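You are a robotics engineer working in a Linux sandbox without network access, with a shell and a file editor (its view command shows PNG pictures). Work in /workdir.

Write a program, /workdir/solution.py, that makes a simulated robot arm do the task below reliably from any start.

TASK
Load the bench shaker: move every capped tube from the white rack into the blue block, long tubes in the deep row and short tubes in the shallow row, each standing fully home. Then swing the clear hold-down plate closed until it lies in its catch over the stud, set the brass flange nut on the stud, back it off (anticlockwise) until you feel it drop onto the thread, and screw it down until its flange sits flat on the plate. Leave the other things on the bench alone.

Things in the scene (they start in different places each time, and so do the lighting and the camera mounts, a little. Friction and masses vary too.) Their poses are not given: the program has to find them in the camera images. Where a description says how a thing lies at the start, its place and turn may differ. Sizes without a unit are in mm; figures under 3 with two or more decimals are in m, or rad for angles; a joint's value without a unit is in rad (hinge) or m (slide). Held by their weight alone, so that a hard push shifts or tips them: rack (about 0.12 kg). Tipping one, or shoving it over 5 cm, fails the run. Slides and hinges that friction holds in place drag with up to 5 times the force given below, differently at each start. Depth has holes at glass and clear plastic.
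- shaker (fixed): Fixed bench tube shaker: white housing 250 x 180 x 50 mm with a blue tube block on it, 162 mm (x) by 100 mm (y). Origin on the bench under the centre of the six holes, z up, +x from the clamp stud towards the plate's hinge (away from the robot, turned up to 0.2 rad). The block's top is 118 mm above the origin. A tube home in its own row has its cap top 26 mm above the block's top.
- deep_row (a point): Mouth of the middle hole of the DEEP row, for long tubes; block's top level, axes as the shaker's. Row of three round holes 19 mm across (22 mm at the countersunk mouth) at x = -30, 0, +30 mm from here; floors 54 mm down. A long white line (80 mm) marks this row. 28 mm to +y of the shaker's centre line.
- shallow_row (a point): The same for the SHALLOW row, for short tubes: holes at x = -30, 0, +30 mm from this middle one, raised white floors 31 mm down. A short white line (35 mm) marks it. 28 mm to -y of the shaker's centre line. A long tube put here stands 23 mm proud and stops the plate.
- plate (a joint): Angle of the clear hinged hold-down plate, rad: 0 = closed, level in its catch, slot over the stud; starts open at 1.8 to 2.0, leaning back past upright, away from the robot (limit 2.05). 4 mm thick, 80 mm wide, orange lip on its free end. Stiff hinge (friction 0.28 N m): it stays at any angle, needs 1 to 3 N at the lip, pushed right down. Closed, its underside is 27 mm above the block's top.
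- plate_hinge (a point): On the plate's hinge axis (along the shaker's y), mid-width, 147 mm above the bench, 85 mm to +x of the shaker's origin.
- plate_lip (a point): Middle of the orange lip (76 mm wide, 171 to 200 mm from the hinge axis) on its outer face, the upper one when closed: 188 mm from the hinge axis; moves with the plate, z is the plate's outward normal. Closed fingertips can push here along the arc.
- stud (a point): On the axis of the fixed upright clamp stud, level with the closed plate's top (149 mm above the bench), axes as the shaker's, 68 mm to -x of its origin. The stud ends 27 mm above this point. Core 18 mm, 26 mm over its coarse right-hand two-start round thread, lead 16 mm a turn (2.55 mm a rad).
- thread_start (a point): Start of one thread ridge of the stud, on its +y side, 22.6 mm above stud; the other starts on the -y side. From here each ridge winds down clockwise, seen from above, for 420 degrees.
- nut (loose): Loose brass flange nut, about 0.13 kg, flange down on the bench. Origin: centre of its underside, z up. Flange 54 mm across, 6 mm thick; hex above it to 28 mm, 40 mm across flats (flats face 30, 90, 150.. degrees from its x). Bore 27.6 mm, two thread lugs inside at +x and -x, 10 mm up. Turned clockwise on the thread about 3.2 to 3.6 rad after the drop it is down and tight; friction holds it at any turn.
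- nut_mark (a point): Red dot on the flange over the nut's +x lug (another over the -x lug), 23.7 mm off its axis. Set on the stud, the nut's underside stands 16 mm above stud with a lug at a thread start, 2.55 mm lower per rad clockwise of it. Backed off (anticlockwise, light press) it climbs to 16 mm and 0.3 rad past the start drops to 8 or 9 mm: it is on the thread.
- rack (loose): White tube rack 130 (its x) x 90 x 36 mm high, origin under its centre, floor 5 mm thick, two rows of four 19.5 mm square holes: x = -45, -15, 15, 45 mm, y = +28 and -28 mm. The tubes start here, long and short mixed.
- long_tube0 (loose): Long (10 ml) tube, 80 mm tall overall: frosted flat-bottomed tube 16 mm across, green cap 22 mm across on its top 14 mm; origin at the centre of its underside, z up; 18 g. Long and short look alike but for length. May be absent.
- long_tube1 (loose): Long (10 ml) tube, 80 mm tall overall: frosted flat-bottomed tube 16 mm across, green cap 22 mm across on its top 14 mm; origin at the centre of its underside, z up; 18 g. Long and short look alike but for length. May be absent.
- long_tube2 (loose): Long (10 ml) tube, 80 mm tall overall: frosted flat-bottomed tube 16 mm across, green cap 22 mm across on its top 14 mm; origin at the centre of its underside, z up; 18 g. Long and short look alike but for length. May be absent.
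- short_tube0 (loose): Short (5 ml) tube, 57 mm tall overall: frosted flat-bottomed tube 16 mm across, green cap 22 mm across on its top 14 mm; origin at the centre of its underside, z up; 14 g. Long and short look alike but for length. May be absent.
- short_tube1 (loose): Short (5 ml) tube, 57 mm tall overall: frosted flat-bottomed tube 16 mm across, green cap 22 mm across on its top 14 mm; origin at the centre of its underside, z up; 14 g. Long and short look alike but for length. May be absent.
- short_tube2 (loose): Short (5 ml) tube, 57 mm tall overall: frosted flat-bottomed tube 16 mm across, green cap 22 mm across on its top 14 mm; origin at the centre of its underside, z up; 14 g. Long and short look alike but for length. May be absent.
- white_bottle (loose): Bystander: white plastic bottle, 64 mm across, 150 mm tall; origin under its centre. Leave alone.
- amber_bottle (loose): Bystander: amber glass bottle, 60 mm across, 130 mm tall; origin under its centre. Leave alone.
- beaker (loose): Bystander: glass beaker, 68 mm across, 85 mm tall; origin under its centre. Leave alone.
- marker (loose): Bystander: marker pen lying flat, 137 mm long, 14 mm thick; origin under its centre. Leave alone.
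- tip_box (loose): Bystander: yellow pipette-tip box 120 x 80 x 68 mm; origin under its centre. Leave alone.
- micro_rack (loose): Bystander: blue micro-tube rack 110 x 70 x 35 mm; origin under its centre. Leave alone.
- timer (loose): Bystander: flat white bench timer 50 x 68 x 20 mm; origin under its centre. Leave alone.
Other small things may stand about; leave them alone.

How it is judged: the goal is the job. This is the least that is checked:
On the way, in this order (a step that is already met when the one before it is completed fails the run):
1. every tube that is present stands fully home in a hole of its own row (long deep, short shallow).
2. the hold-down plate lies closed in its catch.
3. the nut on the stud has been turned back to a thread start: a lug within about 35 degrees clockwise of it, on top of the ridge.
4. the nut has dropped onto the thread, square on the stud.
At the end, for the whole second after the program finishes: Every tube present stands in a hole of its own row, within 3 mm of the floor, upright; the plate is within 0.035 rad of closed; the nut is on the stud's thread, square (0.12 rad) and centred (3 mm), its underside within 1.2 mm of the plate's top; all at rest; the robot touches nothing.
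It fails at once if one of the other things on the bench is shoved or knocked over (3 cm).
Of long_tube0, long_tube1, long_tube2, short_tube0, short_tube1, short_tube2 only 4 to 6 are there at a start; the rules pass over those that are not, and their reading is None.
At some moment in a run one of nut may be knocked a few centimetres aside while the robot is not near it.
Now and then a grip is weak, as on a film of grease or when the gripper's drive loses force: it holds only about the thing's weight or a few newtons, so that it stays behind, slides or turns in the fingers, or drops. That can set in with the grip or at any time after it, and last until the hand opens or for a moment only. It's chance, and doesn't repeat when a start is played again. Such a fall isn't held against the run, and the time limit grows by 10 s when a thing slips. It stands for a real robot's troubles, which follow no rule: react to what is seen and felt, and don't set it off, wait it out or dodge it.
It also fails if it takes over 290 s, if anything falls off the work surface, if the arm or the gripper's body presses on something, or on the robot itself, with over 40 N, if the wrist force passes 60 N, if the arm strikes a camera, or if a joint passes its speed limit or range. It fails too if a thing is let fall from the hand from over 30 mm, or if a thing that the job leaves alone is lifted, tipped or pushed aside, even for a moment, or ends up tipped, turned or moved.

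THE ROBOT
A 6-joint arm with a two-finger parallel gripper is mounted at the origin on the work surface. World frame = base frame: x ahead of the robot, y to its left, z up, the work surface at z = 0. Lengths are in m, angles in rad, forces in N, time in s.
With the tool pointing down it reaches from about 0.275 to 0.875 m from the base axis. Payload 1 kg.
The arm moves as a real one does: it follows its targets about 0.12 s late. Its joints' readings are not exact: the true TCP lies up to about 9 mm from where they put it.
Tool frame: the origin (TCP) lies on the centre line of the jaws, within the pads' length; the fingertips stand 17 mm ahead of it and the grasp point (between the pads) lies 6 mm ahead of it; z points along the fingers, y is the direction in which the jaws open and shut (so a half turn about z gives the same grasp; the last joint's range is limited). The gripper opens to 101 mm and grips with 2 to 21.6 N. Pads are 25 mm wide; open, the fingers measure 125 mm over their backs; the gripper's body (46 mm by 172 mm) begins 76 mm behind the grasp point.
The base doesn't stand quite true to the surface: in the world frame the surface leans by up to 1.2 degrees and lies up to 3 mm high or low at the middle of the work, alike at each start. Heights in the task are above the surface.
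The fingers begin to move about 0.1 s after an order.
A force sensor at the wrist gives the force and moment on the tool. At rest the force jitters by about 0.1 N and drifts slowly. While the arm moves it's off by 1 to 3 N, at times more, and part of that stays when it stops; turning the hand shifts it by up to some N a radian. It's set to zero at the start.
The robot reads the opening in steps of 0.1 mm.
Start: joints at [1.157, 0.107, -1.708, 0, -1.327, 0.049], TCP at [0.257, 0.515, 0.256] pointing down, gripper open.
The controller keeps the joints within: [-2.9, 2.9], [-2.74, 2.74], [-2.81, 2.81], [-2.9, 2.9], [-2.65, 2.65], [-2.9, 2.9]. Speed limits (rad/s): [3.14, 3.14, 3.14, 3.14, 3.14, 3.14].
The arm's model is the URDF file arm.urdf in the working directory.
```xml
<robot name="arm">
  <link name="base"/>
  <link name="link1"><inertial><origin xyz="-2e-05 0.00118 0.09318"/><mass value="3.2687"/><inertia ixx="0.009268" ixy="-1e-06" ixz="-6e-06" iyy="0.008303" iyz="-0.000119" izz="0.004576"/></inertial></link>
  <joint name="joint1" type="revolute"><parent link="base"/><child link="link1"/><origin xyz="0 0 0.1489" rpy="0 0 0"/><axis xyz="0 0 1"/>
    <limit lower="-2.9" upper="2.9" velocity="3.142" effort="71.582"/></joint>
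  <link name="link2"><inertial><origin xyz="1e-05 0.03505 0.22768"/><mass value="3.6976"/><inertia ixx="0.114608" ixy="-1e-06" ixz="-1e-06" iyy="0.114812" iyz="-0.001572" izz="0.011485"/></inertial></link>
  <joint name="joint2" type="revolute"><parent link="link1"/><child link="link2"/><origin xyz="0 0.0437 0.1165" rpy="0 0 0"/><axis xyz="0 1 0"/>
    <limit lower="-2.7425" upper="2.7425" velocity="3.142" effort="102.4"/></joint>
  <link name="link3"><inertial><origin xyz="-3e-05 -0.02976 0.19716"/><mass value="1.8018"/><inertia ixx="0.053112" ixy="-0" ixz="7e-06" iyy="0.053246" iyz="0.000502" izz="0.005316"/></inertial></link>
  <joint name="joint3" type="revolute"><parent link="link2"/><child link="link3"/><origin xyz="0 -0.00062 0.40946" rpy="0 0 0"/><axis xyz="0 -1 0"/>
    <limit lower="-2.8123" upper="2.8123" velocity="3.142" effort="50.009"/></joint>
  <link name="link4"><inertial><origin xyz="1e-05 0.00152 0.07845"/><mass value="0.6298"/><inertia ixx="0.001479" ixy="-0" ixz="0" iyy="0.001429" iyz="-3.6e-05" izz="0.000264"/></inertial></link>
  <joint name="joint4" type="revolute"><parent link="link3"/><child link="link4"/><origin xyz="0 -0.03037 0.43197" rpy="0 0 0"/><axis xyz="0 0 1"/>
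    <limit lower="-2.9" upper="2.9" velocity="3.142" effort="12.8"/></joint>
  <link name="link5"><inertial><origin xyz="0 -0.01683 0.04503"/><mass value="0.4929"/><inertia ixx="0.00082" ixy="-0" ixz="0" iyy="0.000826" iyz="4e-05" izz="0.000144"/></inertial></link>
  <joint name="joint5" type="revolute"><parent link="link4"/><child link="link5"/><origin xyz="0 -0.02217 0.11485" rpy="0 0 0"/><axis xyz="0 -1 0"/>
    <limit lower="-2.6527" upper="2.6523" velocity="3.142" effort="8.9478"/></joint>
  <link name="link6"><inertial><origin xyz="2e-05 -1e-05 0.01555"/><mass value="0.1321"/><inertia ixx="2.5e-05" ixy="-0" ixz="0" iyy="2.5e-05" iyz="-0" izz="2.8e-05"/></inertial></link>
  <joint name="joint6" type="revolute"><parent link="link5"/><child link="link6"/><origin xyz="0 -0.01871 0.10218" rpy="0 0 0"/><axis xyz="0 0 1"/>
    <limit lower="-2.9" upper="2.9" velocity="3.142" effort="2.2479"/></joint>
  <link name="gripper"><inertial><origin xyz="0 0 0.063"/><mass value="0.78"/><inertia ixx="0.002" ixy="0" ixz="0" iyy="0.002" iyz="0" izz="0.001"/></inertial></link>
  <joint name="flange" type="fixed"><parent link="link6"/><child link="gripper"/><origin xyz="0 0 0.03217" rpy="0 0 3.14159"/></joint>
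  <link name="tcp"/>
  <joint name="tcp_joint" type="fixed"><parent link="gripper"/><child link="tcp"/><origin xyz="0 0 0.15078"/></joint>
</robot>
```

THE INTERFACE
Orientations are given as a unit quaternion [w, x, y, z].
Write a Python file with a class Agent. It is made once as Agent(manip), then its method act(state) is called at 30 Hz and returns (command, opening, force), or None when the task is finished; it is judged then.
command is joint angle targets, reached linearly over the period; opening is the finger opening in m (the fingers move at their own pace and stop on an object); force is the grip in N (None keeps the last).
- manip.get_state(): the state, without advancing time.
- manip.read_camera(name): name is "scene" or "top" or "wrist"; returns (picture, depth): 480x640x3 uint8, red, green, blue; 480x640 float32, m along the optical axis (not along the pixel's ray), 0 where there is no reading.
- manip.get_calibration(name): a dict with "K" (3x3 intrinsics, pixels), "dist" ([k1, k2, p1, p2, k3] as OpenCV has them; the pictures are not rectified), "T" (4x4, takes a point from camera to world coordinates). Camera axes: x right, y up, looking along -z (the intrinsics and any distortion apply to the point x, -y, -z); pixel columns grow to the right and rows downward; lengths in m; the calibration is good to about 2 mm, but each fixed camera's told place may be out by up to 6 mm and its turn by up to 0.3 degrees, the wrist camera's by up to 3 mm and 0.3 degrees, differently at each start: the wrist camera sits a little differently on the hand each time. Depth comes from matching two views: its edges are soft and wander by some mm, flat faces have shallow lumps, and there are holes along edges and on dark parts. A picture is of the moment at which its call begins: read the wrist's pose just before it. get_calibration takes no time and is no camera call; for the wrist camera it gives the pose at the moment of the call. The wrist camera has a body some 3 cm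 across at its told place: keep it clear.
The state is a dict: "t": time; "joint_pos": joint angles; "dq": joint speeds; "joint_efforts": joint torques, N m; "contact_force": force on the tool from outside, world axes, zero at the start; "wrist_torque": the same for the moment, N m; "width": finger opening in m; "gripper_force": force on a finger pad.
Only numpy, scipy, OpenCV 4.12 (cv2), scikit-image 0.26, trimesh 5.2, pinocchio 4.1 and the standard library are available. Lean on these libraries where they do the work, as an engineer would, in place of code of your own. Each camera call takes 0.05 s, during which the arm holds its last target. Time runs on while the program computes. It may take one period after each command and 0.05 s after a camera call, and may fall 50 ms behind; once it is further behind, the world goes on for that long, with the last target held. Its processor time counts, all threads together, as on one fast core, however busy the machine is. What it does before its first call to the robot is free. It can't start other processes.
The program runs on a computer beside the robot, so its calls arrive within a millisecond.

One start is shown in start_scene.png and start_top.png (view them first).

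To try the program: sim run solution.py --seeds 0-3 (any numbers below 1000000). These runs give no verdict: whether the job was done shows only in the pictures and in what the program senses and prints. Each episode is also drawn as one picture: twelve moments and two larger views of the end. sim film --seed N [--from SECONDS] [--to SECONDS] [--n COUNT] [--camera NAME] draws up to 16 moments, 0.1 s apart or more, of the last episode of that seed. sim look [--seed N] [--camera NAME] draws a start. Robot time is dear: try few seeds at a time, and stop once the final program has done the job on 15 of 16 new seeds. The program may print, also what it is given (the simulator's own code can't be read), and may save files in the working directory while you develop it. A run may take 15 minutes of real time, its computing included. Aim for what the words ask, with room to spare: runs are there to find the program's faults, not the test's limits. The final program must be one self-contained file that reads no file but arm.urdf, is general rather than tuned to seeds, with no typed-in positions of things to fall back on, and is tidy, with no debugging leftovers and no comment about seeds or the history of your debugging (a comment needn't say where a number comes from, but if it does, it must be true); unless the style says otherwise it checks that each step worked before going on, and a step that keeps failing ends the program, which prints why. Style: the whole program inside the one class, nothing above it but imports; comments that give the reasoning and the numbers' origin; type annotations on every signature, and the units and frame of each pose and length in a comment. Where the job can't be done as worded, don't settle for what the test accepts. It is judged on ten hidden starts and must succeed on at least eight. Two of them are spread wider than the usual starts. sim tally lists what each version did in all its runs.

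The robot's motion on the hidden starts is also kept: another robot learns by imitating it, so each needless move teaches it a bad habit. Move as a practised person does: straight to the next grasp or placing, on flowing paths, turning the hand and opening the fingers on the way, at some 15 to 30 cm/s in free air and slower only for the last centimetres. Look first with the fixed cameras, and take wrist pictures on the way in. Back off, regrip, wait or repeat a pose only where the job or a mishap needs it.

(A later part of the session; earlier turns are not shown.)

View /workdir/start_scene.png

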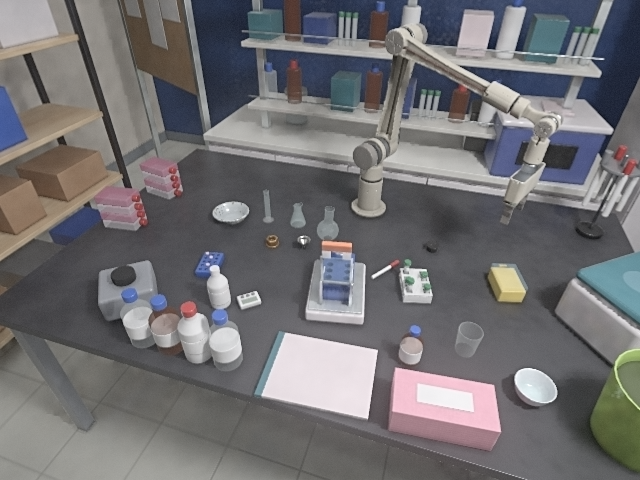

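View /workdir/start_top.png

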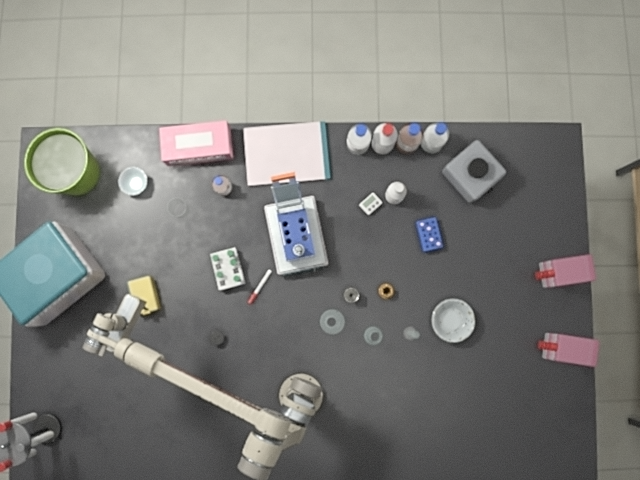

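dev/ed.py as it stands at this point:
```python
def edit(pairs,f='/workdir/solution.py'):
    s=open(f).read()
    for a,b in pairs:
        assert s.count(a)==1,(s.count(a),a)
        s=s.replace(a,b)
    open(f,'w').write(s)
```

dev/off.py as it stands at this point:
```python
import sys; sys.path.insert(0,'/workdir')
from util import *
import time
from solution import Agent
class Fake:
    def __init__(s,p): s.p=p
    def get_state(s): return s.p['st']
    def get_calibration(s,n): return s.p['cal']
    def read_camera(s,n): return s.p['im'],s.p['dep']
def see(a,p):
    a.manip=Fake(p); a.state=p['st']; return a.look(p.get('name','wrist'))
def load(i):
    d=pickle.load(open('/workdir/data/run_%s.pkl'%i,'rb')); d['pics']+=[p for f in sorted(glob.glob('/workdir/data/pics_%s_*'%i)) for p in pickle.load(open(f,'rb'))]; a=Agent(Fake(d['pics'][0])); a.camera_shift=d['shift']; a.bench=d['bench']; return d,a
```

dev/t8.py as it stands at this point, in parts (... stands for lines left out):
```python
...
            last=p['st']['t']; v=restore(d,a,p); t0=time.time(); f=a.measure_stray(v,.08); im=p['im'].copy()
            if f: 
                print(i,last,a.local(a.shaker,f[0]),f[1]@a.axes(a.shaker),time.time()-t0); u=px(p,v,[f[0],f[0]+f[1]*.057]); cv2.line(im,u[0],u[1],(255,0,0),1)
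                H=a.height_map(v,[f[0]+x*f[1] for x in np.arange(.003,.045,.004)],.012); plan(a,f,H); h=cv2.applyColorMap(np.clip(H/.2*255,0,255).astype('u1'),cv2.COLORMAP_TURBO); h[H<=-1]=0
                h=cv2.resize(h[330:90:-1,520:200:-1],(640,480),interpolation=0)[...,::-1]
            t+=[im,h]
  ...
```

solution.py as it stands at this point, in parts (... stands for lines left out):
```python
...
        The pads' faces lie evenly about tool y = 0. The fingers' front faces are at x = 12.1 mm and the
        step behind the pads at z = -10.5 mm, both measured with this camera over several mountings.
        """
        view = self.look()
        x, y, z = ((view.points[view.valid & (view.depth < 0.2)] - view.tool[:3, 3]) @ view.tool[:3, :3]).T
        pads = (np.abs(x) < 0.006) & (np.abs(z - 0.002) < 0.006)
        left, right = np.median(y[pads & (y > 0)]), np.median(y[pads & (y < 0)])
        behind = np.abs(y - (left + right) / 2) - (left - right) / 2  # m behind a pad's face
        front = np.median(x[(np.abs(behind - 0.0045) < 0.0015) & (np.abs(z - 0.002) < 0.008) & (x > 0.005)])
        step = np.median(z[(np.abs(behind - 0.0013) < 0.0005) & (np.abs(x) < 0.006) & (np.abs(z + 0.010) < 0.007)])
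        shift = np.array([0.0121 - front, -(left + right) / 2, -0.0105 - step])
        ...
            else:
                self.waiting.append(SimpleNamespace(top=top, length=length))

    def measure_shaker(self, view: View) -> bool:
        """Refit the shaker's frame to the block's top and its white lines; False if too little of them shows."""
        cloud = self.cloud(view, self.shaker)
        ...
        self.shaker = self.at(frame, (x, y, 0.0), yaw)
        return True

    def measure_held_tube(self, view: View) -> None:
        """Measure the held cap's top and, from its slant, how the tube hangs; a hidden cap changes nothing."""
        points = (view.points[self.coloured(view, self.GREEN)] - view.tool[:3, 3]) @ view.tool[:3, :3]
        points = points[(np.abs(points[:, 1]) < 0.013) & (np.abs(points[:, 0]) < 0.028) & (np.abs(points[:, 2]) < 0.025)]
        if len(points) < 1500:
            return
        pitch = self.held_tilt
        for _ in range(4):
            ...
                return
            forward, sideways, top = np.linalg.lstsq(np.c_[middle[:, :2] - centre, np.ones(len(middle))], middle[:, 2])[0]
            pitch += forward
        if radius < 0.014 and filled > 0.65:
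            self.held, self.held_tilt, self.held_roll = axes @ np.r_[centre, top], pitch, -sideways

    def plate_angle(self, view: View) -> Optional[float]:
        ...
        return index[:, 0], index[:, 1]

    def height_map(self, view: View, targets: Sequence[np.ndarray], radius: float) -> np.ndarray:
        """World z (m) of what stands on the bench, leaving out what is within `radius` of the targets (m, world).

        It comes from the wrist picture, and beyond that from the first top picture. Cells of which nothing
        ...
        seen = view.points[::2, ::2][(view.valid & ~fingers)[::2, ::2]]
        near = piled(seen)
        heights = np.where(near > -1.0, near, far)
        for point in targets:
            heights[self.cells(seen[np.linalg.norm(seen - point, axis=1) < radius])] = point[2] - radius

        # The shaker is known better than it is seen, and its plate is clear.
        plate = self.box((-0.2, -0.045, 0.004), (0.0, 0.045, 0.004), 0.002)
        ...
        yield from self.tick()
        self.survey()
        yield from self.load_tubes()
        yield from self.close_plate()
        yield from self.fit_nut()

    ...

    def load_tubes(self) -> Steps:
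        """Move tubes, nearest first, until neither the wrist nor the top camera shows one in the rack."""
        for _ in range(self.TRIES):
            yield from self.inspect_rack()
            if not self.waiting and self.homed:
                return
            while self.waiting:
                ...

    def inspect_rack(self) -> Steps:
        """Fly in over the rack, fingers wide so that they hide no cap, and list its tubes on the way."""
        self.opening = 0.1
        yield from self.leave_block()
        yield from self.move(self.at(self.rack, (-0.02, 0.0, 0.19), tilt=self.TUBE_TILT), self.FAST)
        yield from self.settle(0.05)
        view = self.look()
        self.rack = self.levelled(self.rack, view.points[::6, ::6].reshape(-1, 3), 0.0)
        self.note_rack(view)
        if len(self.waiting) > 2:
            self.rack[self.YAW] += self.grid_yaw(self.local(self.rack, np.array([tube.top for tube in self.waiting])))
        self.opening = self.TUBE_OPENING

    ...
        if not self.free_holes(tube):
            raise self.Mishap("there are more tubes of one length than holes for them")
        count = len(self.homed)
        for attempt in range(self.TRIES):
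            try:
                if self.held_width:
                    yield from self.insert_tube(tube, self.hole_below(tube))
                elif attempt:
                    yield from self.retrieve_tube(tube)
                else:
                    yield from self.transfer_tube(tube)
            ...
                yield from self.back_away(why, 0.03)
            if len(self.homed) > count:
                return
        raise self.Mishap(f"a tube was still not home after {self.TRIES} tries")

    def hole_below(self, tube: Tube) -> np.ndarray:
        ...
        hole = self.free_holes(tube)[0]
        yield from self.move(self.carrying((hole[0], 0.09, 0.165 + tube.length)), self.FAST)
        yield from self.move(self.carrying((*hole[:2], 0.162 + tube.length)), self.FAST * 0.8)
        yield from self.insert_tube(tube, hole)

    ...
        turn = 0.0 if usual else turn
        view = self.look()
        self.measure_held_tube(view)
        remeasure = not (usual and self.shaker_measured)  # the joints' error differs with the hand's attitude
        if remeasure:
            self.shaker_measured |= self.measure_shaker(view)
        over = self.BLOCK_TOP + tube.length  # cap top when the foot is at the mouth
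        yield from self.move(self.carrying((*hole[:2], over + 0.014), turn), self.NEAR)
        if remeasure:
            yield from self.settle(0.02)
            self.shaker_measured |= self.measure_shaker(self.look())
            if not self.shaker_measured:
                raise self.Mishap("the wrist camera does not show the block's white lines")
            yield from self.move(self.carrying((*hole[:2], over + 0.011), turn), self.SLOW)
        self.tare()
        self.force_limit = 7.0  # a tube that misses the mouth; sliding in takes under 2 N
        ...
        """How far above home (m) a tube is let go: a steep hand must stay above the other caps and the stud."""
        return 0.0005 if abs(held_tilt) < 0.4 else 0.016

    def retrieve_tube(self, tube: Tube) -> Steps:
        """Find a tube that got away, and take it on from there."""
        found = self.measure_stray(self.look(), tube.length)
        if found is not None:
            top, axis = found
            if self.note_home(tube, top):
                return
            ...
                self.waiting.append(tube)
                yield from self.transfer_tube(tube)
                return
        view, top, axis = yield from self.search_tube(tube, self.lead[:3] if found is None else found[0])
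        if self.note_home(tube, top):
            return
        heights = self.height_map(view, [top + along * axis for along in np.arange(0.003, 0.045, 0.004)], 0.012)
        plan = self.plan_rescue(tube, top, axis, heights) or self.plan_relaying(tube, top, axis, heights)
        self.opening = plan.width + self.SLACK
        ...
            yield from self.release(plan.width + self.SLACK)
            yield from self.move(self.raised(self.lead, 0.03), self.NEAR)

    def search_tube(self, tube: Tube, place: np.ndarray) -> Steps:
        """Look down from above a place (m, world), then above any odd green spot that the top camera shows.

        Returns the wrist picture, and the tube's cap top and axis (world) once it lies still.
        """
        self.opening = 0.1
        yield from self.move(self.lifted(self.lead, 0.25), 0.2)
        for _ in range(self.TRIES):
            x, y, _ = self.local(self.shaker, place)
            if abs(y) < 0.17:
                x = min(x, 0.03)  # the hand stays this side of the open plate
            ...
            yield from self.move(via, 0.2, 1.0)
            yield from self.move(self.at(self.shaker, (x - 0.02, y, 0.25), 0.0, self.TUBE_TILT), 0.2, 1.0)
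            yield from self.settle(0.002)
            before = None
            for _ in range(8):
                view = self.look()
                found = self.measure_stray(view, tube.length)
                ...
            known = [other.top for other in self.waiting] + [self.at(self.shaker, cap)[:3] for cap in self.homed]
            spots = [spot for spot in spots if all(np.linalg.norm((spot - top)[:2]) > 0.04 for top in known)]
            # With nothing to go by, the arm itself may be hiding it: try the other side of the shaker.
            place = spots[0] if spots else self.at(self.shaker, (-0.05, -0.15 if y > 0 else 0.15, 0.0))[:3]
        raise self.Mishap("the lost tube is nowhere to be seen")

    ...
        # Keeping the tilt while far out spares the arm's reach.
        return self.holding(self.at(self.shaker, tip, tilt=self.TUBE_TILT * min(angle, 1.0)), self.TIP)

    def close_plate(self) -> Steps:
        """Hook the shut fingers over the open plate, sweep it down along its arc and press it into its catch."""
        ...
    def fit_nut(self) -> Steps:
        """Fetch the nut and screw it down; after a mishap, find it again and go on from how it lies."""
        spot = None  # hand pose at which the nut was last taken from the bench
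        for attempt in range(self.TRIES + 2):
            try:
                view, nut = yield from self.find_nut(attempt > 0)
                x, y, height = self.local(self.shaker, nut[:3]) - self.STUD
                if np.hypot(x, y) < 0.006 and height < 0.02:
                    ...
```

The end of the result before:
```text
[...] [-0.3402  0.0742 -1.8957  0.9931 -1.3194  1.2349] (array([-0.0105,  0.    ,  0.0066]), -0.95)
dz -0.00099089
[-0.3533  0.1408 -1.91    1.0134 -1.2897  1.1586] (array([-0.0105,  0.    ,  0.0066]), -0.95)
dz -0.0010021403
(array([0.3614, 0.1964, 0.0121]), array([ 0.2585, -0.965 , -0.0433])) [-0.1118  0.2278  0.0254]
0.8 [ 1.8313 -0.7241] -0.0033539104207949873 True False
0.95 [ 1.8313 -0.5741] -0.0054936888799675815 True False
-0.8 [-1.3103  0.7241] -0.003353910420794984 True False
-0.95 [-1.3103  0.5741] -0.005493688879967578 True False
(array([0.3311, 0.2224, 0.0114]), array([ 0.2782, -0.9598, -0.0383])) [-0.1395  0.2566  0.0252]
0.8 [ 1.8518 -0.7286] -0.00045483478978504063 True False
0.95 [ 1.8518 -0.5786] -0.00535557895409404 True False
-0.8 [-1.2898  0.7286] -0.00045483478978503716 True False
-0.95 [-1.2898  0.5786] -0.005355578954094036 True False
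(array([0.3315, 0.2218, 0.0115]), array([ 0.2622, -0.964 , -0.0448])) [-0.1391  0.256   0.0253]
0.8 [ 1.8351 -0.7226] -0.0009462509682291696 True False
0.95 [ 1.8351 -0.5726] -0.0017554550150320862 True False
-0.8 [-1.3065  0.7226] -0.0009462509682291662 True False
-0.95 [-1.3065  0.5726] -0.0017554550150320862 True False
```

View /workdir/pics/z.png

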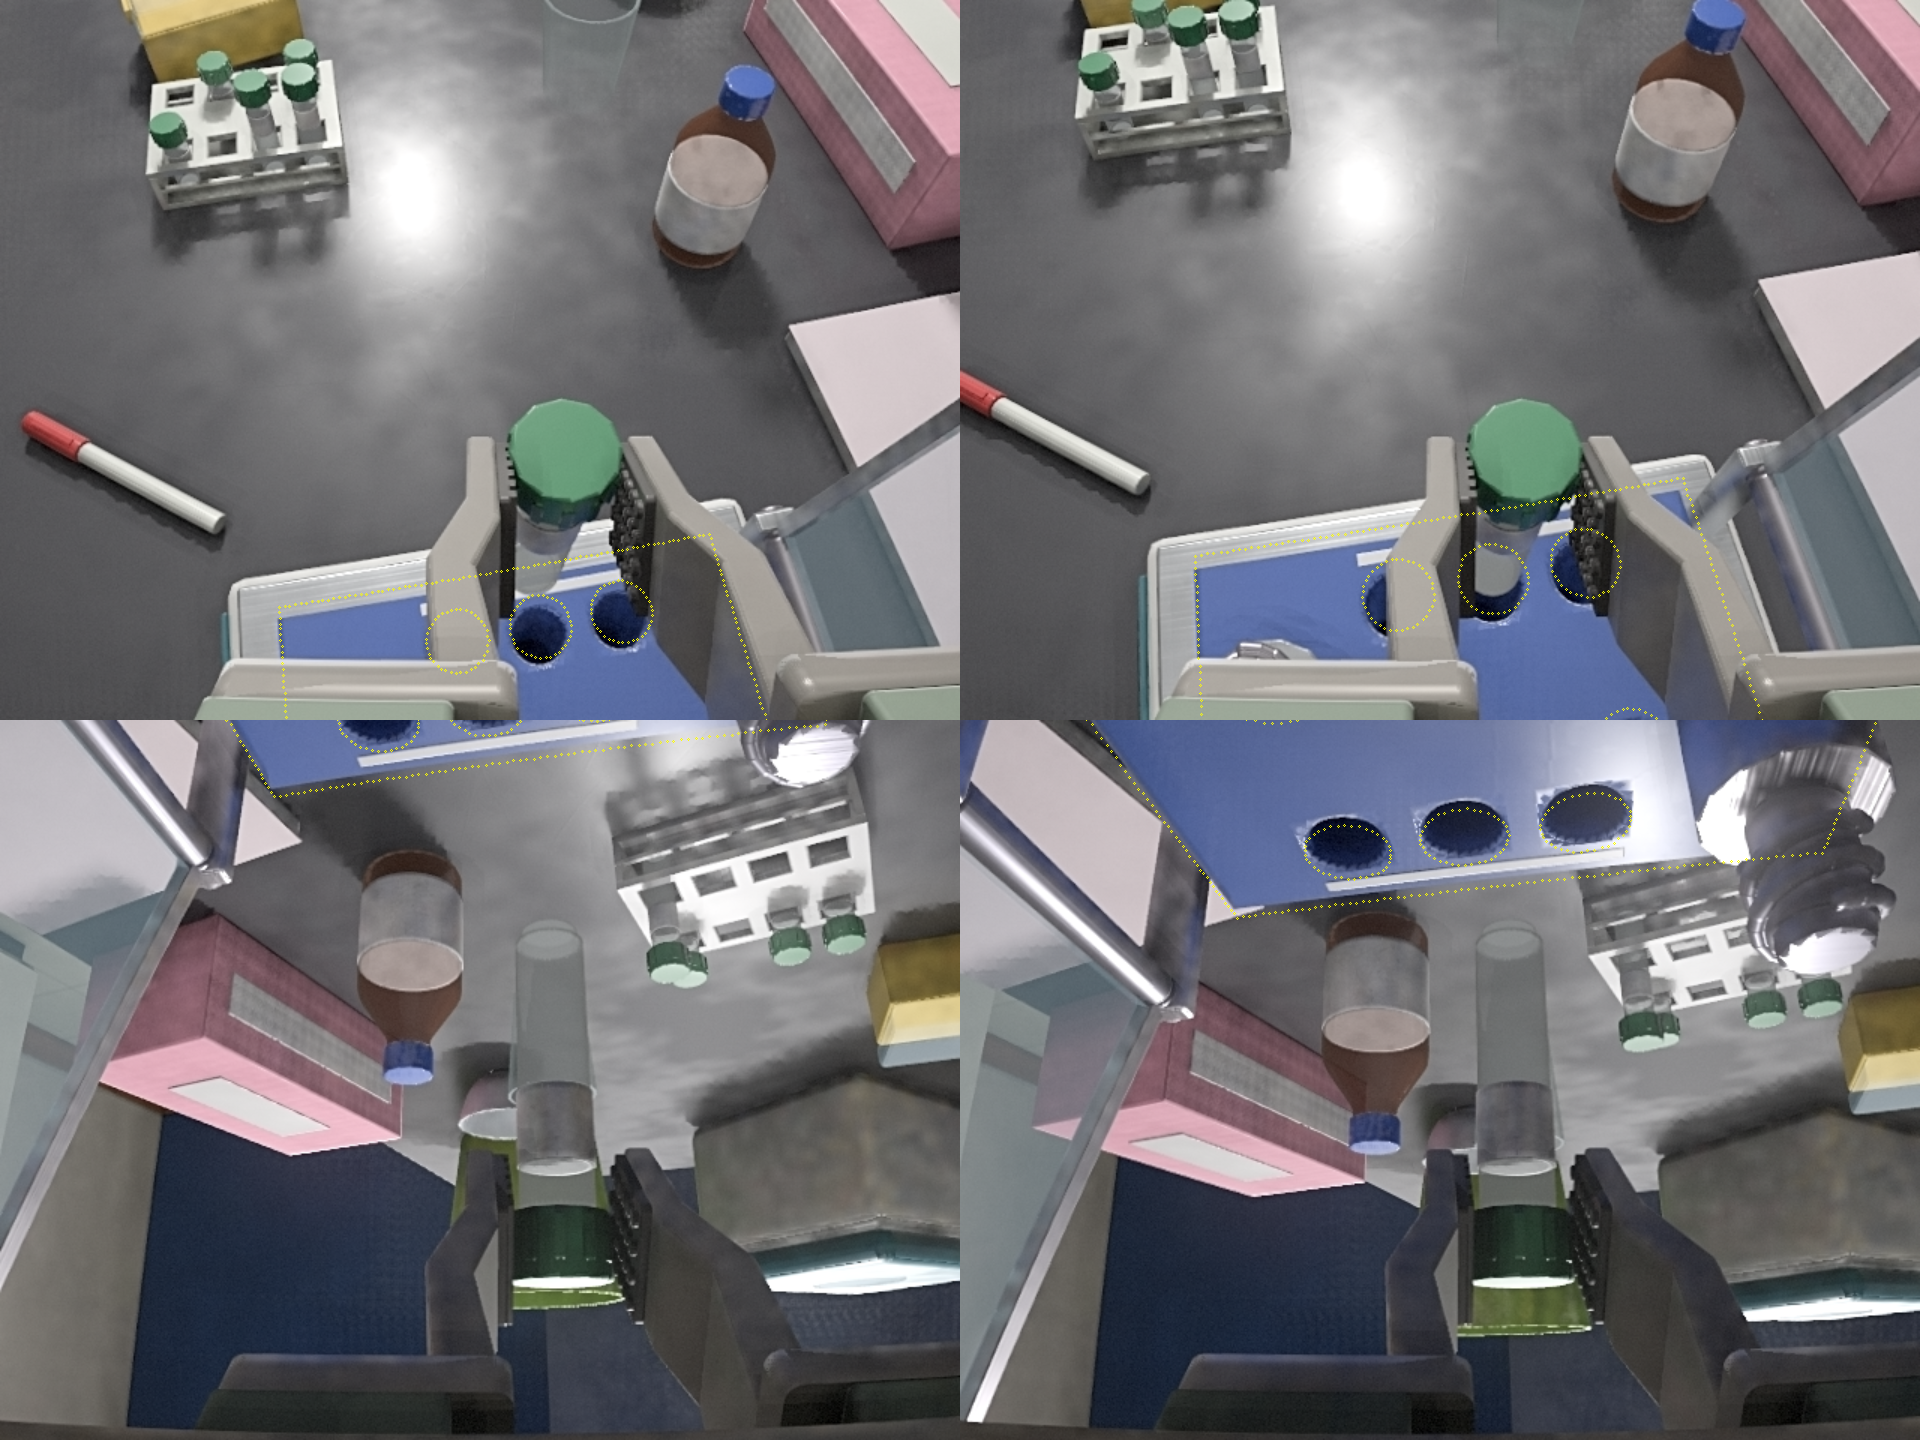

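```bash
cd /workdir; cat > dev/e4.py <<'E'
from ed import edit
s=open('/workdir/solution.py').read()
old=s[s.index("    def measure_shaker"):s.index("    def measure_held_tube")]
new='''    def measure_shaker(self, view: View, by_depth: bool = False) -> bool:
        """Refit the shaker's frame to the block's top in a wrist picture; False if too little of it shows.

        Its white lines are the sharpest marks. Where they are hidden or lost in glare, `by_depth` allows
        the softer depth edges of the block and its holes to stand in.
        """
        cloud = self.cloud(view, self.shaker)
        near = view.valid & (np.abs(cloud[..., 0] + 0.011) < 0.11) & (np.abs(cloud[..., 1]) < 0.085)
        inner = ~self.grown(~(near & (np.abs(cloud[..., 2] - self.BLOCK_TOP) < 0.02)), 7)
        if inner.sum() < 3000:
            return False
        frame = self.levelled(self.shaker, view.points[inner][::7], self.BLOCK_TOP, (0.004, 0.0015))
        above = self.cloud(view, frame)[..., 2] - self.BLOCK_TOP
        flush = near & (np.abs(above) < 0.003)
        place = self.fit_lines(view, frame, flush)
        if place is None and by_depth:
            place = self.fit_rims(view, frame, flush, view.valid & (above < -0.003), view.valid & (above > 0.003))
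        if place is None:
            return False
        self.shaker, self.shaker_measured = self.at(frame, (*place[:2], 0.0), place[2]), True
        return True

    def fit_lines(self, view: View, frame: np.ndarray, flush: np.ndarray) -> Optional[np.ndarray]:
        """The shaker's x, y (m) and yaw in the frame, from the white lines among the block top's pixels."""
        def distance(points: np.ndarray) -> np.ndarray:
            # The lines were measured 4 mm wide at y = +-44.5 mm; edge pixels lie 0.2 mm inside them.
            along = np.abs(points[:, 0]) - np.where(points[:, 1] > 0, 0.040, 0.0175)
            return np.maximum(along, np.abs(np.abs(points[:, 1]) - 0.0445) - 0.002) + 0.0002

        white = flush & (view.hsv[..., 1] < 0.5 * np.median(view.hsv[..., 1][flush]))
        white = self.grown(~self.grown(~white, 3), 3)  # drops glints and slivers
        # Only edges against blue count: those against a cap or a finger are not the lines' own.
        edge = white & self.grown(self.coloured(view, self.BLUE) & flush, 5) & self.grown(~white, 3)
        edge = self.project(view, edge, frame, self.BLOCK_TOP)
        edge = edge[(np.abs(edge[:, 0]) < 0.07) & (np.abs(np.abs(edge[:, 1]) - 0.0445) < 0.032)]
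        if len(edge) < 150:
            return None
        start = (0.0, np.median(edge[:, 1] - 0.0445 * np.sign(edge[:, 1])), 0.0)
        place, good = self.fit_outline(edge, distance, start, (0.006, 0.0006))
        long, short = [np.ptp(line[:, 0]) if len(line) else 0.0 for line in (good[good[:, 1] > 0], good[good[:, 1] < 0])]
        whole = long > 0.078 or (short > 0.033 and long > 0.03)  # x is only fixed by a line seen end to end
        return place if whole and len(good) > 0.6 * len(edge) else None

    def fit_rims(self, view: View, frame: np.ndarray, flush: np.ndarray, lower: np.ndarray,
                 higher: np.ndarray) -> Optional[np.ndarray]:
        """The shaker's x, y (m) and yaw in the frame, from where the block's top drops to lower pixels."""
        holes = np.array([x + 1j * y for x in self.HOLE_X for y in (-self.ROW_Y, self.ROW_Y)])

        def distance(points: np.ndarray) -> np.ndarray:
            outside = np.maximum(np.abs(points[:, 0] + 0.011) - 0.081, np.abs(points[:, 1]) - 0.05)
            return np.maximum(outside, 0.0098 - np.abs((points @ [1, 1j])[:, None] - holes).min(1))

        edge = view.points[flush & self.grown(lower, 3) & ~self.grown(higher, 13)]
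        edge = self.local(frame, edge)[:, :2]
        if len(edge) < 300:
            return None
        starts = self.box((-0.024, -0.024, 0.0), (0.024, 0.024, 0.0), 0.004)  # the holes repeat, so search first
        start = min(starts, key=lambda s: np.minimum(np.abs(distance(edge[::8] - s[:2])), 0.004).sum())
        place, good = self.fit_outline(edge, distance, start, (0.003, 0.001))
        in_holes = (np.abs(good[:, 0]) < 0.042) & (np.abs(good[:, 1]) < 0.04)
        return place if len(good) > 0.55 * len(edge) and in_holes.sum() > 80 else None

'''
edit([(old,new),
("""        for point in targets:
            heights[self.cells(seen[np.linalg.norm(seen - point, axis=1) < radius])] = point[2] - radius
""","""        for point in targets:  # a target lies about 12 mm above what it rests on
            patch = point + self.box((-radius, -radius, 0.0), (radius, radius, 0.0), 0.002)
            patch = self.cells(patch[np.linalg.norm(patch - point, axis=1) < radius])
            heights[patch] = np.where(heights[patch] < point[2] + 0.018, point[2] - 0.012, heights[patch])
"""),
("leaving out what is within `radius` of the targets (m, world).","less the thing to be taken: points (m, world) and a radius."),
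("np.arange(0.003, 0.045, 0.004)], 0.012)","np.arange(0.007, 0.04, 0.006)], 0.016)"),
("""        if radius < 0.014 and filled > 0.65:
""","""        if radius < 0.014 and filled > 0.65 and abs(pitch - self.held_tilt) < 0.5 and abs(sideways) < 0.15:
"""),
("""        if len(points) < 1500:
""","""        if len(points) < 1500 or self.held_tilt < -0.3:  # tilted back, the camera sees the top edge on
"""),
("""        remeasure = not (usual and self.shaker_measured)  # the joints' error differs with the hand's attitude
        if remeasure:
            self.shaker_measured |= self.measure_shaker(view)
""","""        remeasure = not (usual and self.shaker_measured)  # the joints' error differs with the hand's attitude
        if remeasure:
            self.measure_shaker(view, by_depth=True)
"""),
("""            self.shaker_measured |= self.measure_shaker(self.look())
            if not self.shaker_measured:
                raise self.Mishap("the wrist camera does not show the block's white lines")
""","""            self.measure_shaker(self.look(), by_depth=True)
            if not self.shaker_measured:
                raise self.Mishap("the wrist camera does not show the block")
"""),
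("""        view, top, axis = yield from self.search_tube""","""        if not self.shaker_measured:  # plans need the shaker to the millimetre
            yield from self.look_down(self.shaker[:3])
            self.measure_shaker(self.look(), by_depth=True)
        view, top, axis = yield from self.search_tube"""),
("""        found = self.measure_stray(self.look(), tube.length)
        if found is not None:
""","""        view = self.look()
        found = self.measure_stray(view, tube.length)
        if not self.shaker_measured:
            self.measure_shaker(view)
        if found is not None:
"""),
("""    def search_tube(""","""    def look_down(self, place: np.ndarray) -> Steps:
        \"\"\"Bring the wrist camera high over a place (m, world), fingers wide and this side of the open plate.\"\"\"
        self.opening = 0.1
        yield from self.move(self.lifted(self.lead, 0.25), 0.2)
        (from_x, from_y, _), (x, y, _) = self.local(self.shaker, np.array([self.lead[:3], place]))
        x = (min(x, 0.03) if abs(y) < 0.17 else x) - 0.02
        route = [(min(x, from_x, 0.0), from_y), (min(x, 0.0), y)] if y * from_y < 0.0 and max(x, from_x) > 0.03 else []
        for stop in [*route, (x, y)]:
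            yield from self.move(self.at(self.shaker, (*stop, 0.25), tilt=self.TUBE_TILT), 0.2, 1.2)
        yield from self.settle(0.002)

    def search_tube("""),
(s[s.index("        self.opening = 0.1\n        yield from self.move(self.lifted(self.lead, 0.25), 0.2)\n        for _"):s.index("            before = None\n")],
"""        for _ in range(self.TRIES):
            yield from self.look_down(place)
"""),
("""            place = spots[0] if spots else self.at(self.shaker, (-0.05, -0.15 if y > 0 else 0.15, 0.0))[:3]""",
"""            across = -0.15 if self.local(self.shaker, place)[1] > 0 else 0.15
            place = spots[0] if spots else self.at(self.shaker, (-0.05, across, 0.0))[:3]"""),
("""        for attempt in range(self.TRIES):
            try:
                if self.held_width:""","""        for attempt in range(self.TRIES + 2):
            try:
                if self.held_width:"""),
("""a tube was still not home after {self.TRIES} tries""","""a tube was still not home after {self.TRIES + 2} tries"""),
])
E
cd dev; python3 e4.py; cd ..; sed -i 's/np.arange(.003,.045,.004)\],.012/np.arange(.007,.04,.006)],.016/' dev/t8.py;  python3 dev/t8.py 268539489 268899448 268088482 495305625
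cat > dev/t10.py <<'E'
from off import *
for i in sys.argv[1:]:
  d,a=load(i); S=None
  for p in d['pics']:
    if p['who'] in('insert_tube','close_plate','retrieve_tube'):
        v=see(a,p); a.shaker=p['shaker']; t=time.time(); ok=a.measure_shaker(v); t1=time.time()-t
        if ok: S=a.shaker
        a.shaker=p['shaker']; a.fit_lines=lambda *x:None; t=time.time(); ok2=a.measure_shaker(v,True); del a.fit_lines
        if S is not None: print('%.1f'%p['st']['t'],ok,ok2,((a.shaker-S)[:4]*1e3).round(1),'%.3f %.3f'%(t1,time.time()-t))
E
python3 dev/t10.py 891185716 891185756 495645420 495452449
```

```text
268539489 6.2167 [0.0334 0.1056 0.0134] [-0.997  -0.0548 -0.0538] 0.3861403465270996
    the fallen tube lies where the hand cannot take it 0.29928064346313477
268539489 12.6917 [0.0335 0.1055 0.0134] [-0.9971 -0.0522 -0.0549] 0.36376309394836426
    the fallen tube lies where the hand cannot take it 0.34568119049072266
268899448 6.5083 [0.0815 0.1615 0.0147] [-0.9347  0.3506 -0.0592] 0.38359546661376953
   plan 0.022 -0.0007963267948964958 None [-0.335   0.0622] [ 0.598   0.1601  0.045  -1.835  -0.0008] 0.19712352752685547
268899448 20.4833 [0.0825 0.299  0.0146] [ 0.5391 -0.8404 -0.0555] 0.3573305606842041
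   plan 0.022 0.8 [0.    0.028 0.144] [ 2.1638 -0.7258] [ 0.5403 -0.0087  0.2683  1.4229  0.8   ] 0.09791040420532227
268899448 25.7167 [0.0827 0.2991 0.0148] [ 0.5393 -0.8398 -0.0621] 0.36105871200561523
   plan 0.022 0.8 [0.    0.028 0.144] [ 2.1643 -0.7192] [ 0.5403 -0.0086  0.2684  1.4229  0.8   ] 0.09461760520935059
268088482 8.8667 [0.0593 0.1876 0.0178] [-0.903  -0.4266 -0.0516] 0.32805371284484863
   plan 0.022 0.27920367320510353 None [0.2636 0.3197] [0.5261 0.1871 0.0455 2.7636 0.2792] 0.3240962028503418
495305625 6.6083 [-0.0128  0.2068  0.0255] [ 0.2092 -0.9769 -0.0446] 0.33492231369018555
   plan 0.08 0.0 None [0.3068 0.    ] [0.3641 0.1554 0.0426 0.3068 0.    ] 0.16984009742736816
495305625 15.2833 [-0.1123  0.2281  0.0255] [ 0.1867 -0.9812 -0.0493] 0.3358798027038574
   plan 0.022 0.8 [0.    0.028 0.144] [ 1.8535 -0.7234] [ 0.4865 -0.0039  0.2558  1.4952  0.8   ] 0.10146641731262207
495305625 23.75 [-0.1397  0.2569  0.0253] [ 0.1724 -0.9835 -0.0546] 0.30359649658203125
   plan 0.022 0.8 [0.    0.028 0.144] [ 1.8389 -0.7183] [ 0.4865 -0.0038  0.2558  1.4952  0.8   ] 0.0884861946105957
495305625 34.7667 [-0.1387  0.2557  0.0254] [ 0.1624 -0.9853 -0.0521] 0.3413856029510498
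   plan 0.022 0.8 [0.    0.028 0.144] [ 1.8288 -0.7209] [ 0.4865 -0.0038  0.2558  1.4952  0.8   ] 0.07550501823425293
4.6 True True [-0.1  0.3 -0.  -0.3] 0.032 0.036
5.0 True True [-0.1  0.2 -0.  -0.9] 0.017 0.029
6.3 True True [-0.   0.1 -0.  -6.2] 0.020 0.029
11.0 False True [-0.3  1.3 -0.   2.5] 0.018 0.027
12.5 False True [-0.4  0.1 -0.2 -1. ] 0.020 0.041
17.2 True True [-0.2  0.2 -0.  -1.7] 0.030 0.043
18.7 True True [0.  0.1 0.  1.4] 0.027 0.035
24.0 True True [-0.1  0.  -0.   0.2] 0.021 0.031
25.3 True True [-0.2 -0.  -0.   2. ] 0.029 0.029
31.0 True True [-0.4  0.2 -0.   5.7] 0.019 0.030
32.3 False True [-0.3 -0.8 -0.2  3.1] 0.020 0.028
38.1 True True [ -0.1  -0.1  -0.  -11.7] 0.018 0.026
39.5 True False [-0.   0.2 -0.2 -1.1] 0.026 0.032
40.1 True False [ 0.  -0.2 -0.2  0.6] 0.022 0.028
40.9 True False [-0.1 -0.8  0.2 -0.1] 0.018 0.024
44.1 False False [-0.1 -0.8  0.2 -0.1] 0.003 0.002
4.6 True True [-0.2  1.1 -0.  -3.1] 0.018 0.034
5.1 True True [ 0.2  0.3  0.  -9.6] 0.018 0.026
6.4 True True [ 0.1  0.1  0.  -7. ] 0.021 0.034
9.3 False True [-0.4  0.7 -0.4 -1.5] 0.019 0.027
10.8 False True [-0.1  0.4 -0.2 -8.5] 0.018 0.025
14.3 True True [-0.3  0.7 -0.   3.5] 0.024 0.023
15.7 True True [-0.2 -0.2 -0.   1.7] 0.028 0.034
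19.6 True True [ 0.   1.3 -0.  -5.2] 0.022 0.029
20.9 False True [ 0.2  1.1  0.1 -7.7] 0.022 0.031
24.4 True True [ 0.1  0.9 -0.  -7.2] 0.023 0.031
26.0 True True [-0.1 -0.5 -0.  -1. ] 0.030 0.034
26.7 True False [-0.5  0.7  0.1 -0.8] 0.018 0.026
27.4 True False [-0.3 -0.4  1.2 -0.8] 0.020 0.028
31.1 False False [-0.3 -0.4  1.2 -0.8] 0.004 0.004
5.1 True True [-0.  -0.3 -0.   5.5] 0.021 0.034
14.9 False False [-4.1 -6.1 -1.7  2.7] 0.004 0.003
26.3 False True [-1.9 -4.4 -1.7  5.8] 0.008 0.021
26.9 False True [-1.8 -4.4 -1.9  2.3] 0.009 0.021
27.6 False True [-1.5 -3.8 -1.8  7.6] 0.008 0.023
28.0 False True [-1.8 -4.5 -1.8  2.5] 0.010 0.021
28.6 False True [-1.8 -4.2 -1.8  2.1] 0.009 0.024
29.1 False True [-1.9 -4.  -1.9  0.8] 0.008 0.024
4.8 True True [ 0.  -0.1  0.   2.6] 0.025 0.028
16.7 False False [-10.9   1.5  -5.6  -4.3] 0.003 0.002
26.1 False False [-10.9   1.5  -5.6  -4.3] 0.019 0.028
26.7 True True [ -1.6   4.6  -0.1 -73.6] 0.031 0.035
27.4 False True [ -1.6   4.9  -0.1 -75.1] 0.025 0.036
28.3 True True [-0.   0.1 -0.  -4.8] 0.027 0.033
30.3 False True [ 0.1  0.9 -0.8 -3.6] 0.026 0.030
```

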